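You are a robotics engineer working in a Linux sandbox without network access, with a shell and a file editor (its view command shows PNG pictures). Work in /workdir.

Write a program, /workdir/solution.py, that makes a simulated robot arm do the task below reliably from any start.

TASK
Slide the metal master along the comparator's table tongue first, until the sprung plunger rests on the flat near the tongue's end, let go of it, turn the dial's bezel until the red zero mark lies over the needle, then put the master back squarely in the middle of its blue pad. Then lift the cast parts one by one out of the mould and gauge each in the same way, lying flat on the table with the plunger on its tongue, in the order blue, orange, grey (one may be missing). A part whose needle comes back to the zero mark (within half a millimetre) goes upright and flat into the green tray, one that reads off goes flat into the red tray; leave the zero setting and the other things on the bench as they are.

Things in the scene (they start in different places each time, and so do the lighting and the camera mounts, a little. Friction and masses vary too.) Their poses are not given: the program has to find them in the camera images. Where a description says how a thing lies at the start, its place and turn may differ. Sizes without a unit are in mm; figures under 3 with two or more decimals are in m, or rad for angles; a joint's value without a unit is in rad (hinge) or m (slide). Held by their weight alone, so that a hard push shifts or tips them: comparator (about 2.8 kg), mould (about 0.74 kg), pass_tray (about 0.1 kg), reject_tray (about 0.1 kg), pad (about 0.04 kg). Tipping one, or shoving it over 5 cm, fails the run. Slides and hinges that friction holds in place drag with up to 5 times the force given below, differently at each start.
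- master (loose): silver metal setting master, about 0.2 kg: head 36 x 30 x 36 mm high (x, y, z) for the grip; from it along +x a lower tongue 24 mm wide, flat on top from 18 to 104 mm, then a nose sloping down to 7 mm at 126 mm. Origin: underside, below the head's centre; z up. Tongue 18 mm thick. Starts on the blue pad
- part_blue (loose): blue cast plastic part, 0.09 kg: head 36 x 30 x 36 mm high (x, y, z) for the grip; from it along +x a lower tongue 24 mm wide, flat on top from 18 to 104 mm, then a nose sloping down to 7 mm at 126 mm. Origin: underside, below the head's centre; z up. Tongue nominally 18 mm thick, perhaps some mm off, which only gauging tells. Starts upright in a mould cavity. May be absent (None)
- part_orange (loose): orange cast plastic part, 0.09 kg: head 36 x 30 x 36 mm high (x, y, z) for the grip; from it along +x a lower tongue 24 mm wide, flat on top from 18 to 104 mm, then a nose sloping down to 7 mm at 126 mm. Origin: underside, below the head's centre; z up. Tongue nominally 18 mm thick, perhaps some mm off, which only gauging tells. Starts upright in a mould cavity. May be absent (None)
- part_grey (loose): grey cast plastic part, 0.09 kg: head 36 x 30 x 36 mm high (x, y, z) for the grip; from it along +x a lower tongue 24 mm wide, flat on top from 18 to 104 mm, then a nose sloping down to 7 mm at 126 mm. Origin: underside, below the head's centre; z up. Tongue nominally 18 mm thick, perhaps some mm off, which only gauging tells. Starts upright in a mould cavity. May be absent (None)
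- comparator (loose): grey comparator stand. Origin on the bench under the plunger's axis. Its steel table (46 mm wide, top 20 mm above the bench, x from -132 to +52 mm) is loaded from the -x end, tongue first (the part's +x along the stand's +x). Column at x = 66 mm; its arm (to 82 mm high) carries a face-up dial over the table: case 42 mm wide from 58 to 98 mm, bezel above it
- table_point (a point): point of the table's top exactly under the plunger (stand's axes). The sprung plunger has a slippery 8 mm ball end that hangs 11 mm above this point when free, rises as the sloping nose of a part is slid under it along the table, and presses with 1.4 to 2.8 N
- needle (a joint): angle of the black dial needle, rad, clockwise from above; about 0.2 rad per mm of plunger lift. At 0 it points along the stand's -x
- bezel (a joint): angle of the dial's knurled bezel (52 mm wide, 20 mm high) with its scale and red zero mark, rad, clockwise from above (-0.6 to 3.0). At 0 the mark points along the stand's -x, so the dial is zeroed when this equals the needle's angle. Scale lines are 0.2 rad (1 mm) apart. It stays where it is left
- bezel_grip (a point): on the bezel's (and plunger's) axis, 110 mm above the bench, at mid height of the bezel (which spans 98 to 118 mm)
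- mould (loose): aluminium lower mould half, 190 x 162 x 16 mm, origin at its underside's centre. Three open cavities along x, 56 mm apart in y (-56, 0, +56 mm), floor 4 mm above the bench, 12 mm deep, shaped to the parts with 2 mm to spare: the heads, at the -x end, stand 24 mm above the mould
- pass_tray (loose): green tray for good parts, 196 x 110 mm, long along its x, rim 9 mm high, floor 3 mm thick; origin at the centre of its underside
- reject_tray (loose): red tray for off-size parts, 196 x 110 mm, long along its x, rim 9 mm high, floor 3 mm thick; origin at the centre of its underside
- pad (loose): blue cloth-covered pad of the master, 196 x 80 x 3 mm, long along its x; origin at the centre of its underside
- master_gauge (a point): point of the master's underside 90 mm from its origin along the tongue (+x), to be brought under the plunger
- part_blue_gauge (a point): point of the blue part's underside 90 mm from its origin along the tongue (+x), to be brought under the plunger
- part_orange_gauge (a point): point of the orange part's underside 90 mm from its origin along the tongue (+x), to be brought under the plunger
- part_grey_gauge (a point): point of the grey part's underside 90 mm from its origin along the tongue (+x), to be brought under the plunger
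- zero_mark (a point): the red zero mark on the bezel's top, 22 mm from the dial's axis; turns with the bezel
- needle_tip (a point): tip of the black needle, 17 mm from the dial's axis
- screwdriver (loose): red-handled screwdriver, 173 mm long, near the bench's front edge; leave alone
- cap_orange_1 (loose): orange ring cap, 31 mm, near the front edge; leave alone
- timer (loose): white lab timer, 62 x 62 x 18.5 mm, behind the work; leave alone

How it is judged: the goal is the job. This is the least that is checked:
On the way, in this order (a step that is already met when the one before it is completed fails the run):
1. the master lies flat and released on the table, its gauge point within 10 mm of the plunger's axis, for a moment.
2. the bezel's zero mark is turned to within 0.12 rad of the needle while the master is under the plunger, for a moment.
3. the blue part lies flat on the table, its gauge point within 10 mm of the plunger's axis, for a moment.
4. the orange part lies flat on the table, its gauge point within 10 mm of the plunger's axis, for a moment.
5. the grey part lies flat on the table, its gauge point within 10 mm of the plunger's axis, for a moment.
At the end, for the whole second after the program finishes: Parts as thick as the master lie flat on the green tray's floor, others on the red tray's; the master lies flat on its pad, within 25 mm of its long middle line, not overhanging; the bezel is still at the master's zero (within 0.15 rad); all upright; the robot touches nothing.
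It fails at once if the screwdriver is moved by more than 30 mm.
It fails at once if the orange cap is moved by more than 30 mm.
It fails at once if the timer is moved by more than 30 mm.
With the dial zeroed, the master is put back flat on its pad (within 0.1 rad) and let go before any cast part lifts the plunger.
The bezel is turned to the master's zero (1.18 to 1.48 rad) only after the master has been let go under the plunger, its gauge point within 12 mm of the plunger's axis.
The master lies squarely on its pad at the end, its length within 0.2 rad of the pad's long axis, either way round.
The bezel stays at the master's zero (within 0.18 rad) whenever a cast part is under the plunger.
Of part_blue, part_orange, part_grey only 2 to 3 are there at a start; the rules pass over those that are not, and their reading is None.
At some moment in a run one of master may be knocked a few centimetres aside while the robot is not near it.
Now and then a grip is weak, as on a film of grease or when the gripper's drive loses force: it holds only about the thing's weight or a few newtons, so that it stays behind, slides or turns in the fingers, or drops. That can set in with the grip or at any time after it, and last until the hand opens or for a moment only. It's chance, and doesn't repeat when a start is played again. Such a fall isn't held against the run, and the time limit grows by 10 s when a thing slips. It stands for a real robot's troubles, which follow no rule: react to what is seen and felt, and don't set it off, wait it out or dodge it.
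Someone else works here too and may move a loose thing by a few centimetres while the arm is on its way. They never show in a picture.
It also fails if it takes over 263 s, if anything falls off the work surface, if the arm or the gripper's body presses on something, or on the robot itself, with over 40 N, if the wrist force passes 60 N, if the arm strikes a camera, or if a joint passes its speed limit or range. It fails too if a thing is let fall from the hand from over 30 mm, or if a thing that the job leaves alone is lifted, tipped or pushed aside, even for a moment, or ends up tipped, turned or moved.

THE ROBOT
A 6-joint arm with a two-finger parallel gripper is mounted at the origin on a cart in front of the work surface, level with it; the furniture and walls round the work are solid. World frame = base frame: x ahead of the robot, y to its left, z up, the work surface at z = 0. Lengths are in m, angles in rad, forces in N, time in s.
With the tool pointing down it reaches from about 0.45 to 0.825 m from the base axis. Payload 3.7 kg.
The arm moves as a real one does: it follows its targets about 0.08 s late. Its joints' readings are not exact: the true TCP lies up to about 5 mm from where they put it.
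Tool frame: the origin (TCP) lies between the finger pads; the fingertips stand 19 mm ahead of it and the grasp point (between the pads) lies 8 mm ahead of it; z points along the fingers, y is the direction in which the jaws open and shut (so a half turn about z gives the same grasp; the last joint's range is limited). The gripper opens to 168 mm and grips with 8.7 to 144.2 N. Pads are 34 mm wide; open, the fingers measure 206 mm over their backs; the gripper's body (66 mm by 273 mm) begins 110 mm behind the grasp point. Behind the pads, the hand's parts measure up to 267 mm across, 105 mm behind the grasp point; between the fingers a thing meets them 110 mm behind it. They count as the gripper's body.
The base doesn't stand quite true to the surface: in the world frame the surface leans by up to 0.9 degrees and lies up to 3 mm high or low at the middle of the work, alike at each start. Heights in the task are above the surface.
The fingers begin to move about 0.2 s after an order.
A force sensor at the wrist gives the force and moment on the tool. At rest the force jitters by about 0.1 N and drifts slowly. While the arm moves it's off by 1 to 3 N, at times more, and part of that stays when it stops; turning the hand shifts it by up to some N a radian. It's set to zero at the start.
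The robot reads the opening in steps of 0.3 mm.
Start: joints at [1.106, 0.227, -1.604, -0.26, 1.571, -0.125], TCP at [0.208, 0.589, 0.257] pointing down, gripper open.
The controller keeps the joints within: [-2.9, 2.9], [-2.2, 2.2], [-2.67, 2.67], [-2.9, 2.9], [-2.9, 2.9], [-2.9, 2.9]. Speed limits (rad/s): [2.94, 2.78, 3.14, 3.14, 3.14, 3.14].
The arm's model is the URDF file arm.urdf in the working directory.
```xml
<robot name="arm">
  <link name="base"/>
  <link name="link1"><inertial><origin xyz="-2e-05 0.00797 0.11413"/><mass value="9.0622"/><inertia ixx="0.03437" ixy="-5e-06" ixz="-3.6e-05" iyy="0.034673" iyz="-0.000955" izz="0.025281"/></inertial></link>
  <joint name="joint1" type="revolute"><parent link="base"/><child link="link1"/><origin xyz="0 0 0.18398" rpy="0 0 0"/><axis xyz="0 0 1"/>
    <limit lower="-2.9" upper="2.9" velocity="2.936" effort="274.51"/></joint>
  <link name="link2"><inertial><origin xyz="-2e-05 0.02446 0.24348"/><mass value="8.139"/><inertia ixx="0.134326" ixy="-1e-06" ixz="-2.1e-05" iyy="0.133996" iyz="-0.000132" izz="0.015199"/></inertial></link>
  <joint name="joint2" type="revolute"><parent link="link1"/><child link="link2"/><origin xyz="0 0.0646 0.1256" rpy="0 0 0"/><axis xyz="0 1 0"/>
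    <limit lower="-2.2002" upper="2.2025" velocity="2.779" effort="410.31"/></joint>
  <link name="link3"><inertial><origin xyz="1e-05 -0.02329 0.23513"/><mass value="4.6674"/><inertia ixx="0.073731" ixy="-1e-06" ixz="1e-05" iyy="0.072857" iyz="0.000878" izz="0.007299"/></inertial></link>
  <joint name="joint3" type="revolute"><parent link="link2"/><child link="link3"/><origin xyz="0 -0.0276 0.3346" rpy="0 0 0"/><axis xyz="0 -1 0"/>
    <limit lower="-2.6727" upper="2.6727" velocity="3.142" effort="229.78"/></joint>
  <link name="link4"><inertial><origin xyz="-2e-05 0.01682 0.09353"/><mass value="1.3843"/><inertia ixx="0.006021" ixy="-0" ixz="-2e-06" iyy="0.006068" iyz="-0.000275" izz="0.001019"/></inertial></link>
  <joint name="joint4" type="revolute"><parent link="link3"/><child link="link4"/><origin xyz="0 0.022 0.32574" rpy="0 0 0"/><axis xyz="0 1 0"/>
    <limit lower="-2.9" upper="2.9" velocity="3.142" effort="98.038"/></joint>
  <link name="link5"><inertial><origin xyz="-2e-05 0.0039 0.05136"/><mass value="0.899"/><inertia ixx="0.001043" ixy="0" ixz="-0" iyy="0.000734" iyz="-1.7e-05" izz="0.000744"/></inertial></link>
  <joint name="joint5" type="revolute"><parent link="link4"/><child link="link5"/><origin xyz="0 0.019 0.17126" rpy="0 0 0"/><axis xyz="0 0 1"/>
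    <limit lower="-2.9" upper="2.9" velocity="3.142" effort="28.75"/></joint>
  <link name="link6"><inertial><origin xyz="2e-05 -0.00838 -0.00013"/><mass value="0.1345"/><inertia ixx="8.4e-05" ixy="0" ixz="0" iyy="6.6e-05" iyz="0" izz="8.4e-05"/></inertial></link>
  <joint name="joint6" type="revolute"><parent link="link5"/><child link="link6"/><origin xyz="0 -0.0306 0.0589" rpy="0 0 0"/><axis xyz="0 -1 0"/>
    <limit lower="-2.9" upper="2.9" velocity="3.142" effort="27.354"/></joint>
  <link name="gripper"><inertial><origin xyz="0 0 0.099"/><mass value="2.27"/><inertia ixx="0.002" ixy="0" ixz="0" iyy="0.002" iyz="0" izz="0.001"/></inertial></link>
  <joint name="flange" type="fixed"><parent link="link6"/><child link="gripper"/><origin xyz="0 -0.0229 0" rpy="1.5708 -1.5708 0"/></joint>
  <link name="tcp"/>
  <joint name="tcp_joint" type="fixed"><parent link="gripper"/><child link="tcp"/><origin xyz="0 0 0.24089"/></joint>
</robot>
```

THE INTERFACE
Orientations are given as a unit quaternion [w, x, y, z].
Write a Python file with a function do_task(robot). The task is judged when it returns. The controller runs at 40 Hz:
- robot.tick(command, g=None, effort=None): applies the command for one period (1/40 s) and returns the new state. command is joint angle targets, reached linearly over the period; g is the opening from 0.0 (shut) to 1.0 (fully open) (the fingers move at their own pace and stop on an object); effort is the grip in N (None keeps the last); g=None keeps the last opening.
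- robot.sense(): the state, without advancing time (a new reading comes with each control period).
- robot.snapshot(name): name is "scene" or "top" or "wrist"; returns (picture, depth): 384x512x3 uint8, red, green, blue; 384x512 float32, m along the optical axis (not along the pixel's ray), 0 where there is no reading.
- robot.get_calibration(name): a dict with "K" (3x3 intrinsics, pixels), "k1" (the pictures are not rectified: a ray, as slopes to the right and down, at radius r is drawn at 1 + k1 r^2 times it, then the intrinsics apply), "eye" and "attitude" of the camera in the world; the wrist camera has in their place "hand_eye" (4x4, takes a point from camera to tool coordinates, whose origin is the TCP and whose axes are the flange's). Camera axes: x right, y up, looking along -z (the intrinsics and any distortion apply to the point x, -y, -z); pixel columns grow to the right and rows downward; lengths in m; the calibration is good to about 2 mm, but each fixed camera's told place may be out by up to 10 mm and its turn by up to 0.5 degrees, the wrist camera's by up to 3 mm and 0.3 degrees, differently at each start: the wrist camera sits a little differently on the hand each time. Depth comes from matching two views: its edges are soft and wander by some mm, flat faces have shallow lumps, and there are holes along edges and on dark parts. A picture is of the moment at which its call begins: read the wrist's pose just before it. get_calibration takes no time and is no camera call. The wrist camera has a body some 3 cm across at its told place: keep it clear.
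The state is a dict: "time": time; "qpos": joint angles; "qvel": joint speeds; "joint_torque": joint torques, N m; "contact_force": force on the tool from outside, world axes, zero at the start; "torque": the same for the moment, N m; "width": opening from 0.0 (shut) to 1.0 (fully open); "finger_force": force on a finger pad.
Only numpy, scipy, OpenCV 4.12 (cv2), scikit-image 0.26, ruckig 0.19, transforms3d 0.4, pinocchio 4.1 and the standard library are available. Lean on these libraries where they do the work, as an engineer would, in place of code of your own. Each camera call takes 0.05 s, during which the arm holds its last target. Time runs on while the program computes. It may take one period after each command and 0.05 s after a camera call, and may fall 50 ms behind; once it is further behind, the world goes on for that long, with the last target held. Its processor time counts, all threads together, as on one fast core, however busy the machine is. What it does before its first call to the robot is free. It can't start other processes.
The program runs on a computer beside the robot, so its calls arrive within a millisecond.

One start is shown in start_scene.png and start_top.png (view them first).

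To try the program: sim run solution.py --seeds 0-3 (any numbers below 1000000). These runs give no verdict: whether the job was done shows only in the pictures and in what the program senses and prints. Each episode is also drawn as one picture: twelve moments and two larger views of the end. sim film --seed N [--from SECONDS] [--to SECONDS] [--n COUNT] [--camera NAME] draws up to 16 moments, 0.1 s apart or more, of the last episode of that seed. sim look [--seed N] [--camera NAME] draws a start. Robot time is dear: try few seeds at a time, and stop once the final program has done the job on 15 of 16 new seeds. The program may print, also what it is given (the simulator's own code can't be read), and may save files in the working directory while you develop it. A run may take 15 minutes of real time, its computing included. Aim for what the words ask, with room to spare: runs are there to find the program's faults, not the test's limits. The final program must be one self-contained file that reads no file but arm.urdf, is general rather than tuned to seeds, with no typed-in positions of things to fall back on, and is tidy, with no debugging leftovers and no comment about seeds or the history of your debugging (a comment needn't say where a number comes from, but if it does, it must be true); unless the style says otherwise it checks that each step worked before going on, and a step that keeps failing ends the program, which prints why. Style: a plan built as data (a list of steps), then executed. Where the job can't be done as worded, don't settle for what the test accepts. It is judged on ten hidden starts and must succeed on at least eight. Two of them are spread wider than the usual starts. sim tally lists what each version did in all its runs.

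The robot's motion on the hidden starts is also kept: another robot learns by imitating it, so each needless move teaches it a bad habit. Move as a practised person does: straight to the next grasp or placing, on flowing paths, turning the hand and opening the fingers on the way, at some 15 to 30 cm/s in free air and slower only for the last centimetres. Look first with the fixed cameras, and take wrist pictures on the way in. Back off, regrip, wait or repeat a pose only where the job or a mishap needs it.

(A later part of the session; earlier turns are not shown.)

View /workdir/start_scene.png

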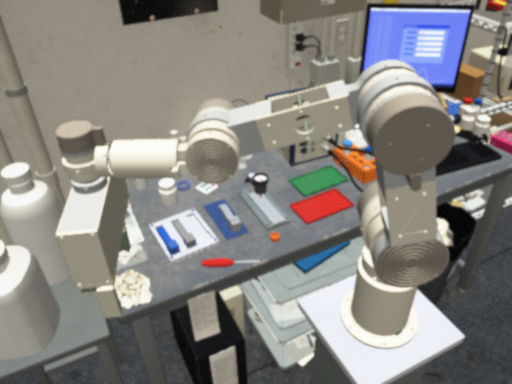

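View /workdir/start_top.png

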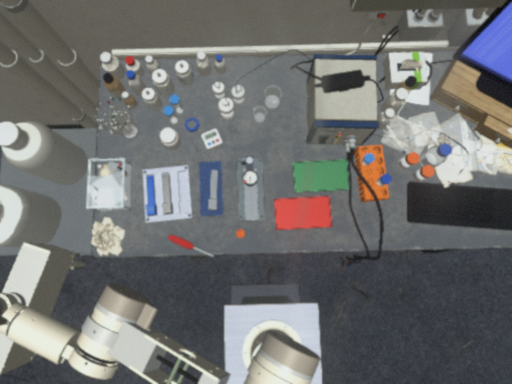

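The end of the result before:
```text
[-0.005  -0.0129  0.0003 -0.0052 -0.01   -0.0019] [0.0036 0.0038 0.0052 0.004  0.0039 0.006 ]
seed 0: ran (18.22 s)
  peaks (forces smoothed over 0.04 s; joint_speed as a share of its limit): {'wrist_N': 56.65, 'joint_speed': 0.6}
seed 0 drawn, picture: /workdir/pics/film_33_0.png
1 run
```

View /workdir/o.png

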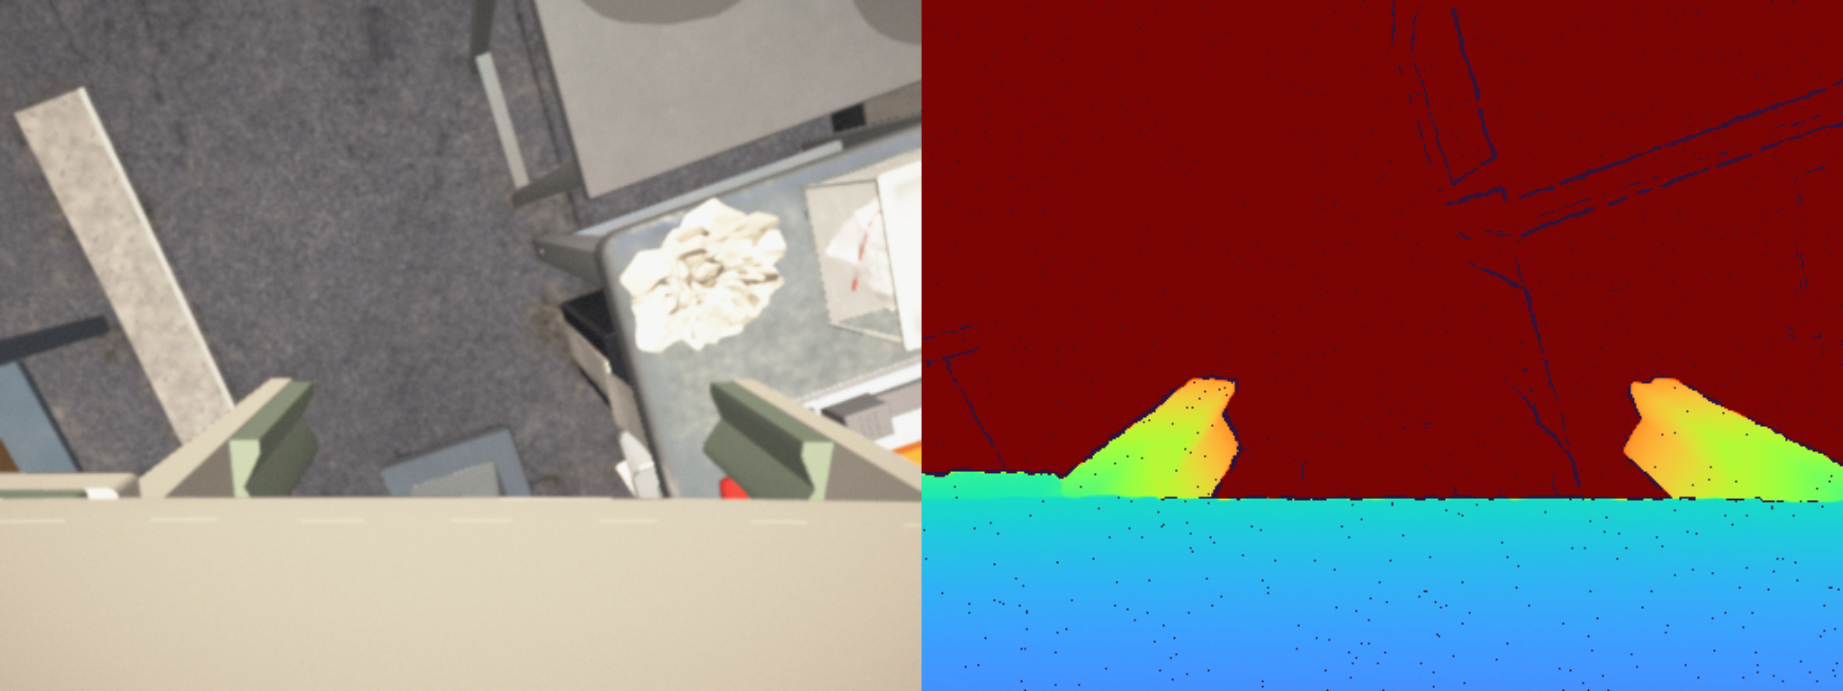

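```bash
cd /workdir; cat > dev/t.py <<'E'
import sys;sys.path.insert(0,'dev')
from base import *
np.set_printoptions(precision=4,suppress=True,linewidth=200)
out,log=pickle.load(open('data/p1.pkl','rb'))
ims=[]
for s,(rgb,d),cal in out:
    v=View(rgb,d,cal,fk(s['qpos']));P=v.cloud().reshape(-1,3);P=P[(P[:,0]>.36)&(P[:,0]<.85)&(P[:,1]>-.3)&(P[:,1]<.5)]
    print(round(s['time'],2),fk(s['qpos'])[:3,3],s['contact_force'],s['width'],plane(P))
    ims.append(rgb[:290,:,::-1])
ims.append(0*ims[0])
cv2.imwrite('o.png',np.vstack([np.hstack(ims[i:i+4]) for i in range(0,16,4)]))
for q,s in log[::12]: print(round(s['time'],2),fk(q)[:3,3],(fk(s['qpos'])[:3,3]-fk(q)[:3,3])*1e3,s['contact_force'].round(2),round(s['width'],3))
E
python dev/t.py
```

View /workdir/o.png

View /workdir/pics/film_33_0.png

```text
1.98 [0.4997 0.3801 0.2003] [ 0.5017 -0.4701 -0.1974] 0.5999642899654803 [-0.0053 -0.0041  0.002 ]
2.8 [0.4796 0.3604 0.1197] [ 0.7472 -0.3737 -0.1103] 0.2509284608975122 [-0.0064 -0.0047  0.002 ]
3.62 [0.4801 0.3601 0.0752] [ 0.2997 -0.5327 -0.1778] 0.2207415783835258 [-0.0091 -0.0067  0.0026]
4.1 [0.4657 0.3102 0.0927] [ 1.1477  0.5993 -1.0506] 0.298095464825616 [-0.0055 -0.0042  0.002 ]
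4.78 [0.4399 0.1999 0.1394] [ 0.0121 -0.6631 -0.8313] 0.2999821449827402 [-0.0044 -0.0039  0.0025]
5.6 [0.4392 0.2003 0.0793] [ 0.3464 -0.3716  0.6716] 0.2999821449827402 [-0.0039  0.0457  0.0031]
7.03 [ 0.4499 -0.0394  0.1001] [ 0.4226 -0.2946 -0.2663] 0.1999880966551601 [-0.0067 -0.0099  0.0043]
7.85 [ 0.5002 -0.0396  0.0704] [ 0.8529 -0.4388  0.846 ] 0.09999404832758005 [-0.0098 -0.0074  0.0048]
8.68 [ 0.5007 -0.04    0.1817] [ 0.571  -0.7959 -1.0471] 0.3999761933103202 [-0.0058 -0.0063  0.005 ]
9.7 [ 0.5893 -0.0405  0.1688] [ 0.266  -0.2436  0.2881] 0.3999761933103202 [-0.0056 -0.0067  0.0051]
10.72 [ 0.5904 -0.0402  0.151 ] [ 0.5038 -0.6261  0.1421] 0.3999761933103202 [-0.0045 -0.005   0.0054]
12.5 [ 0.5012 -0.151   0.1212] [ 3.9459 -3.6308  6.3748] 0.1999880966551601 [-0.0054 -0.0098  0.006 ]
14.28 [ 0.4501 -0.0001  0.12  ] [ 0.4519 -0.4832  0.037 ] 0.1999880966551601 [-0.0065 -0.0078  0.0041]
15.1 [ 0.4043 -0.0001  0.0694] [ 0.4115 -0.0776  0.4391] 0.1999880966551601 [-0.0027 -0.0081  0.0037]
16.88 [ 0.4052 -0.0001  0.0704] [-0.2445  0.215  -0.0458] 0.1999880966551601 [-0.0011 -0.003   0.0036]
0.03 [0.2081 0.5889 0.257 ] [-0.0171  0.0017 -0.0098] [ 0.03 -0.02  0.01] 1.0
0.33 [0.221  0.5797 0.2545] [-7.4969  5.0505  1.1351] [-1.33  1.02  0.59] 0.921
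0.62 [0.2755 0.5407 0.2438] [-17.8953  12.7063   3.6605] [-1.95  1.29 -0.38] 0.645
0.93 [0.3617 0.479  0.227 ] [-22.649   16.1009   5.6638] [-0.3  -0.45 -1.22] 0.6
1.23 [0.4446 0.4196 0.2108] [-18.0672  11.4303   4.2522] [ 1.36 -0.75 -0.61] 0.6
1.52 [0.4918 0.3858 0.2016] [-6.9654  2.7558  0.8996] [ 1.14 -0.9  -0.06] 0.6
1.82 [0.5  0.38 0.2 ] [-0.3004 -0.1757  0.0254] [ 0.67 -0.37 -0.14] 0.6
2.17 [0.4979 0.3779 0.1917] [2.5209 2.6678 8.5789] [0.99 0.14 2.14] 0.6
2.48 [0.4821 0.3621 0.1283] [ 3.6078  4.7845 15.9638] [-0.5  -0.49 -1.56] 0.408
2.77 [0.48 0.36 0.12] [-0.6202  0.2682 -0.8573] [ 0.72 -0.33 -0.66] 0.251
3.12 [0.48  0.36  0.101] [ 2.3661  1.4814 13.989 ] [ 0.75 -0.19  2.03] 0.228
3.42 [0.48  0.36  0.075] [-0.9396 -0.5232 -0.4095] [-0.02 -0.59 -2.1 ] 0.221
3.77 [0.4795 0.358  0.0758] [1.0725 2.2527 0.599 ] [0.72 0.11 0.13] 0.221
4.08 [0.4632 0.2928 0.1023] [  4.3508  25.0533 -12.8793] [ 1.41  0.93 -0.44] 0.296
4.42 [0.4423 0.2093 0.1362] [ 3.7958 14.3299 -5.1116] [-1.32 -3.09  0.18] 0.3
4.72 [0.44 0.2  0.14] [ 0.9994 -0.5696  1.4076] [ 0.57 -0.41 -0.12] 0.3
5.08 [0.44   0.2    0.1192] [ 1.4408  1.0744 13.9828] [ 0.7  -0.85  2.25] 0.3
5.38 [0.44   0.2    0.0803] [-2.7406 -0.0764  0.2526] [ 0.15 -0.24 -2.63] 0.3
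5.72 [0.44   0.1995 0.08  ] [0.3092 0.8915 1.4334] [ 0.63 -0.53  0.33] 0.3
6.03 [0.4418 0.1568 0.0836] [-0.7881 19.5669 -1.4428] [0.23 2.2  0.24] 0.209
6.33 [0.4462 0.0522 0.0923] [-0.2163 28.5346 -0.9091] [-0.59 -1.1   1.41] 0.2
6.62 [ 0.4495 -0.0283  0.099 ] [-0.5073 11.3735 -0.0064] [ 0.03 -2.69  0.25] 0.2
6.92 [ 0.45 -0.04  0.1 ] [ 0.0252 -0.6242  0.5219] [ 0.15 -0.48  0.17] 0.2
7.28 [ 0.4605 -0.04    0.0937] [-6.5001  0.2744  5.862 ] [-1.56 -0.67  0.66] 0.2
7.58 [ 0.4982 -0.04    0.0711] [-7.2569  0.6463  1.6433] [ 2.35 -0.13 -1.99] 0.1
7.92 [ 0.5    -0.04    0.0701] [1.111  0.2381 2.0922] [ 0.56 -0.1   0.94] 0.1
8.22 [ 0.5    -0.04    0.1336] [ -4.2164   1.1473 -32.3398] [-0.46  0.18 -3.31] 0.179
8.53 [ 0.5  -0.04  0.18] [ 3.7252 -0.7549  7.6245] [ 0.6  -0.13  4.16] 0.396
8.88 [ 0.5044 -0.04    0.1795] [-4.6509  0.2    -1.3978] [-0.93 -0.17 -0.89] 0.4
9.18 [ 0.5554 -0.04    0.1738] [-16.9859  -0.7828   1.9805] [-0.12 -0.57  0.14] 0.4
9.47 [ 0.5898 -0.04    0.17  ] [-4.0449 -0.3545 -4.1277] [ 2.12 -0.43 -0.13] 0.4
9.82 [ 0.59   -0.04    0.1699] [-0.2732 -0.3662  0.5414] [ 0.32 -0.21  0.26] 0.4
10.12 [ 0.59   -0.04    0.1612] [ 0.9004 -0.3465  5.6697] [ 0.6   0.4  -0.26] 0.4
10.43 [ 0.59   -0.04    0.1506] [ 0.2725 -0.2195  2.6037] [ 0.69 -0.29 -0.26] 0.4
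10.72 [ 0.59 -0.04  0.15] [ 0.3758 -0.2454  0.9604] [ 0.5  -0.63  0.14] 0.4
11.07 [ 0.5852 -0.0458  0.1484] [ 2.456   4.1908 -0.0129] [ 0.87  0.29 -0.66] 0.343
11.38 [ 0.5634 -0.0725  0.1411] [6.9869 9.7878 1.4358] [ 0.88 -0.83  0.15] 0.2
11.68 [ 0.5316 -0.1113  0.1305] [15.7345 14.5694  9.348 ] [ 2.34 13.13 54.29] 0.2
11.97 [ 0.5072 -0.1412  0.1224] [11.9586  2.4694 10.1017] [  9.05 -11.09  29.74] 0.2
12.28 [ 0.5  -0.15  0.12] [ 1.525  -0.871   1.5133] [ 3.66 -4.1   5.83] 0.2
12.62 [ 0.4999 -0.1498  0.12  ] [ 1.209  -1.1442  1.1995] [ 3.89 -3.63  6.29] 0.2
12.93 [ 0.4952 -0.1357  0.12  ] [  4.2244 -10.0559   2.5803] [  3.52 -13.21  18.17] 0.2
13.22 [ 0.481  -0.0929  0.12  ] [  6.6548 -17.3811   3.1248] [  2.05 -11.32  17.64] 0.2
13.53 [ 0.4634 -0.0403  0.12  ] [  5.2372 -14.2219   1.1879] [-0.32  1.26 -0.7 ] 0.2
13.82 [ 0.4521 -0.0063  0.12  ] [ 2.2389 -5.7956  0.3012] [-0.7  -0.01 -0.17] 0.2
14.12 [0.45 0.   0.12] [ 0.1797 -0.1469  0.0596] [ 0.33 -0.09 -0.03] 0.2
14.47 [0.4453 0.     0.1148] [3.9049 0.0249 4.2888] [ 1.52 -0.43  0.99] 0.2
14.78 [0.4097 0.     0.0752] [8.2265 0.0269 9.787 ] [-0.15 -0.71  0.37] 0.2
15.07 [0.405 0.    0.07 ] [-1.002  -0.0174 -0.9337] [ 0.31 -0.29  0.34] 0.2
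15.43 [ 0.405 -0.     0.07 ] [ 0.175  -0.2444  0.381 ] [ 0.74 -0.39  0.13] 0.2
15.72 [ 0.405 -0.     0.07 ] [ 0.177  -0.2526  0.3906] [ 1.17 -0.24  0.28] 0.2
16.02 [ 0.405 -0.     0.07 ] [ 0.181  -0.2513  0.3916] [ 0.41 -0.75  0.08] 0.2
16.32 [ 0.405 -0.     0.07 ] [ 0.1758 -0.2511  0.3872] [ 0.31 -0.03  0.12] 0.2
16.62 [ 0.405 -0.     0.07 ] [ 0.1797 -0.2534  0.3871] [-0.28  0.23 -0.22] 0.2
```

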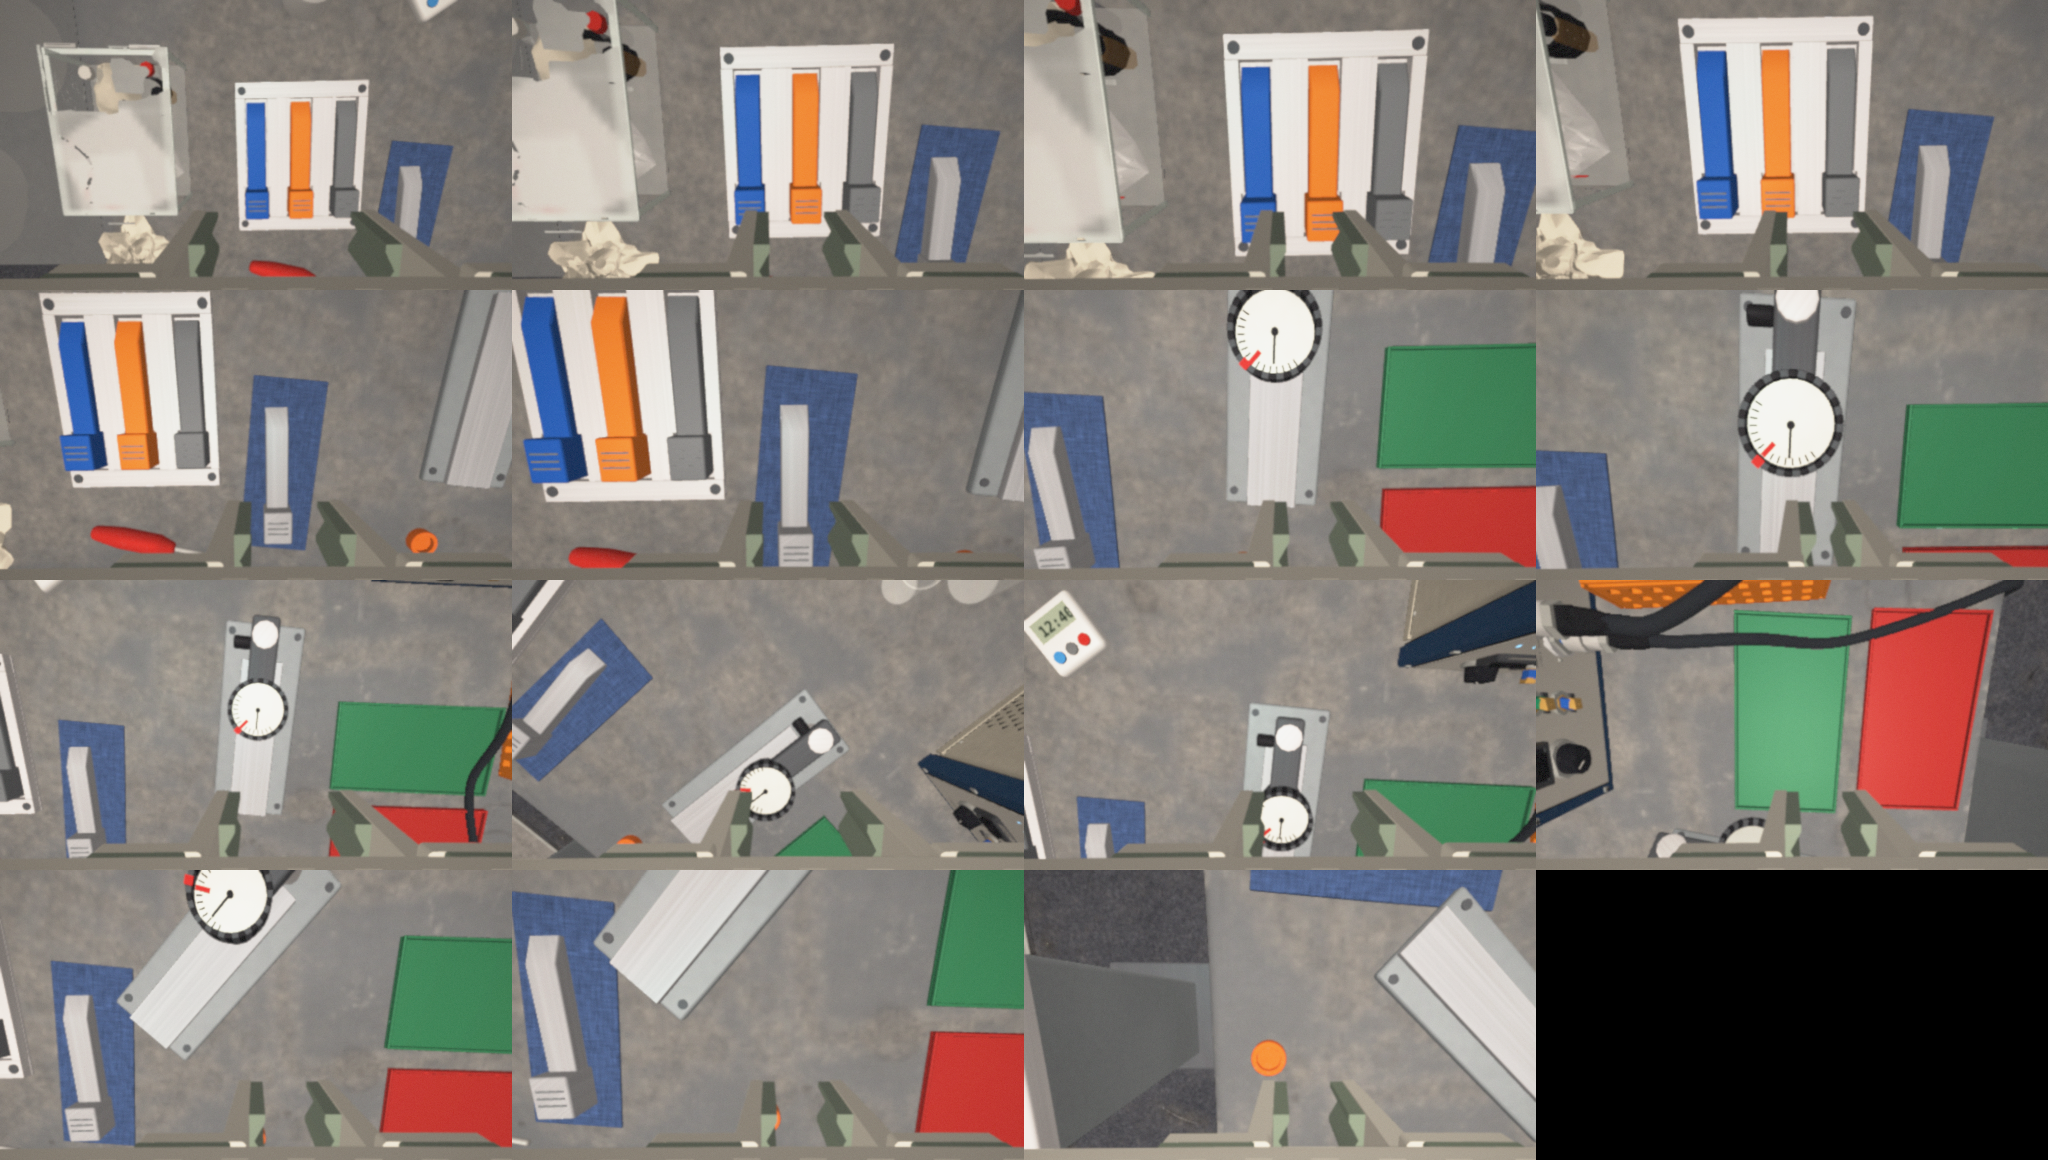

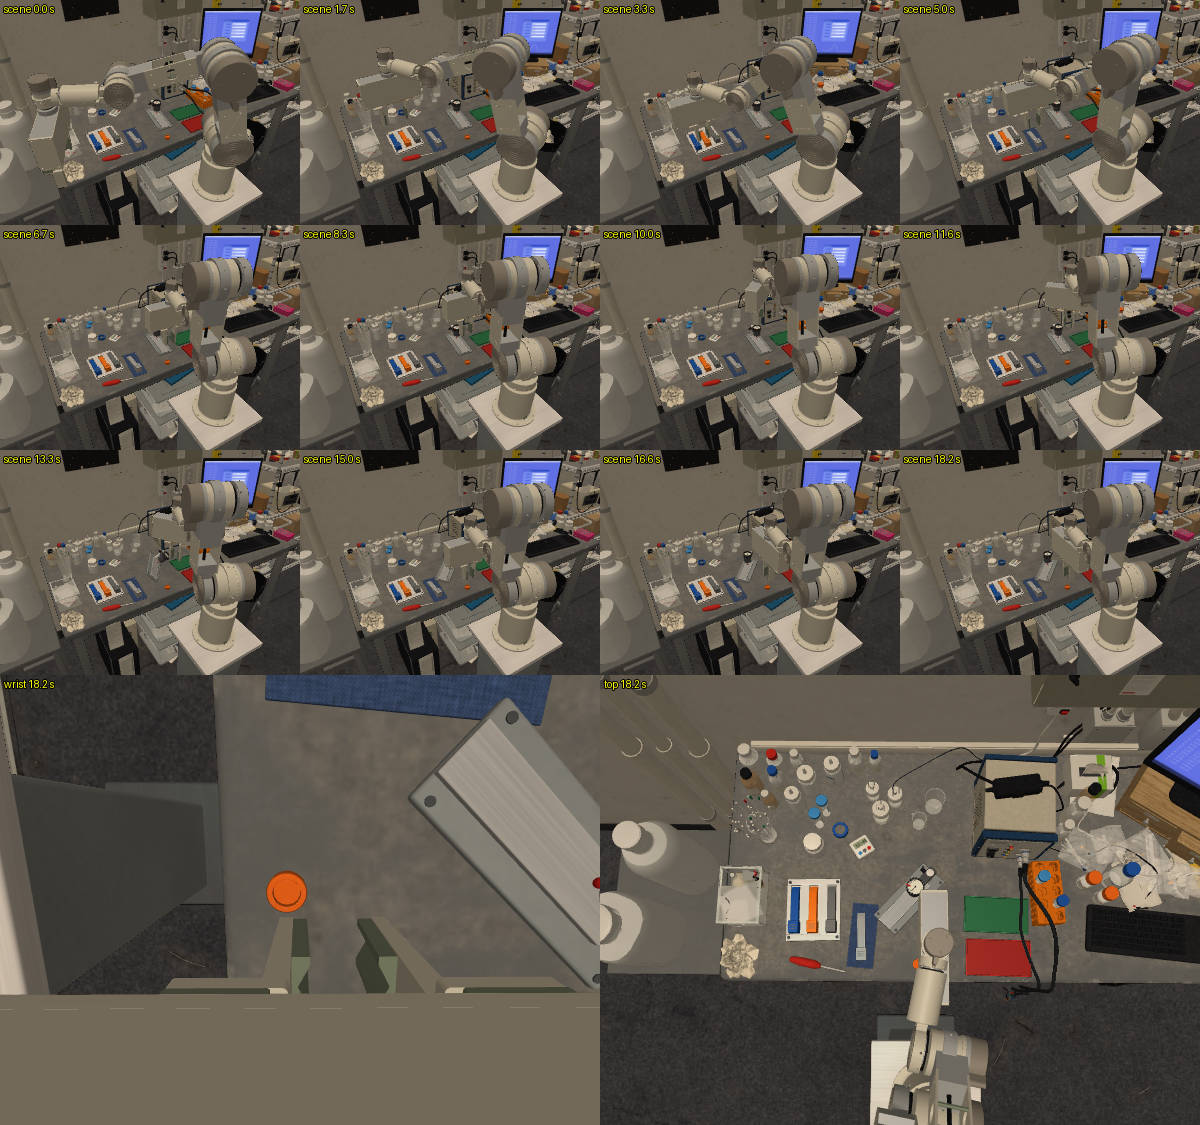

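```bash
cd /workdir; cat > dev/t.py <<'E'
import sys;sys.path.insert(0,'dev')
from base import *
import glob
np.set_printoptions(precision=4,suppress=True,linewidth=200)
out,log=pickle.load(open('data/p1.pkl','rb'))
ims=[]
for i in (0,2,13):
    s,(rgb,d),cal=out[i]
    v=View(rgb,d,cal,np.eye(4));P=v.cloud().reshape(-1,3);C=rgb.reshape(-1,3)
    k=(P[:,2]<.028)&(np.abs(P[:,0])<.05);P=P[k];C=C[k]
    im=np.full((640,1300,3),255,'u1')
    for g in range(-100,101,10):
        cv2.line(im,(400+g*4,0),(400+g*4,640),(220,220,255) if g else (0,0,255));cv2.line(im,(0,500+g*4),(1300,500+g*4),(220,220,255) if g else (0,0,255))
    for g in range(-50,51,10):cv2.line(im,(1050+g*4,0),(1050+g*4,640),(255,220,220) if g else (0,0,255))
    for p,c in zip(P,C):
        cv2.circle(im,(int(400+p[1]*4000),int(500+p[2]*4000)),1,c[::-1].tolist(),-1);cv2.circle(im,(int(1050+p[0]*4000),int(500+p[2]*4000)),1,c[::-1].tolist(),-1)
    ims.append(np.hstack([im,cv2.resize(rgb[190:300,200:360,::-1],(800,640),interpolation=cv2.INTER_CUBIC)]))
cv2.imwrite('o.png',np.vstack(ims))
ims=[]
for i,c in ((7,(255,135)),(10,(258,240)),(4,(275,190)),(2,(300,160))):
    s,(rgb,d),cal=out[i];v=View(rgb,d,cal,fk(s['qpos']));z=v.cloud()[...,2]
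    h=cv2.applyColorMap(np.nan_to_num(np.clip((z-(.095 if i>5 else 0))/.045*255,0,255)).astype('u1'),cv2.COLORMAP_TURBO)
    r=65 if i>5 else 100
    ims.append(np.vstack([cv2.resize(a[c[1]-r:c[1]+r,c[0]-r:c[0]+r],(520,520),interpolation=cv2.INTER_CUBIC) for a in (rgb[...,::-1],h)]))
cv2.imwrite('o2.png',np.hstack(ims))
E
python dev/t.py
```

View /workdir/o.png

View /workdir/o2.png

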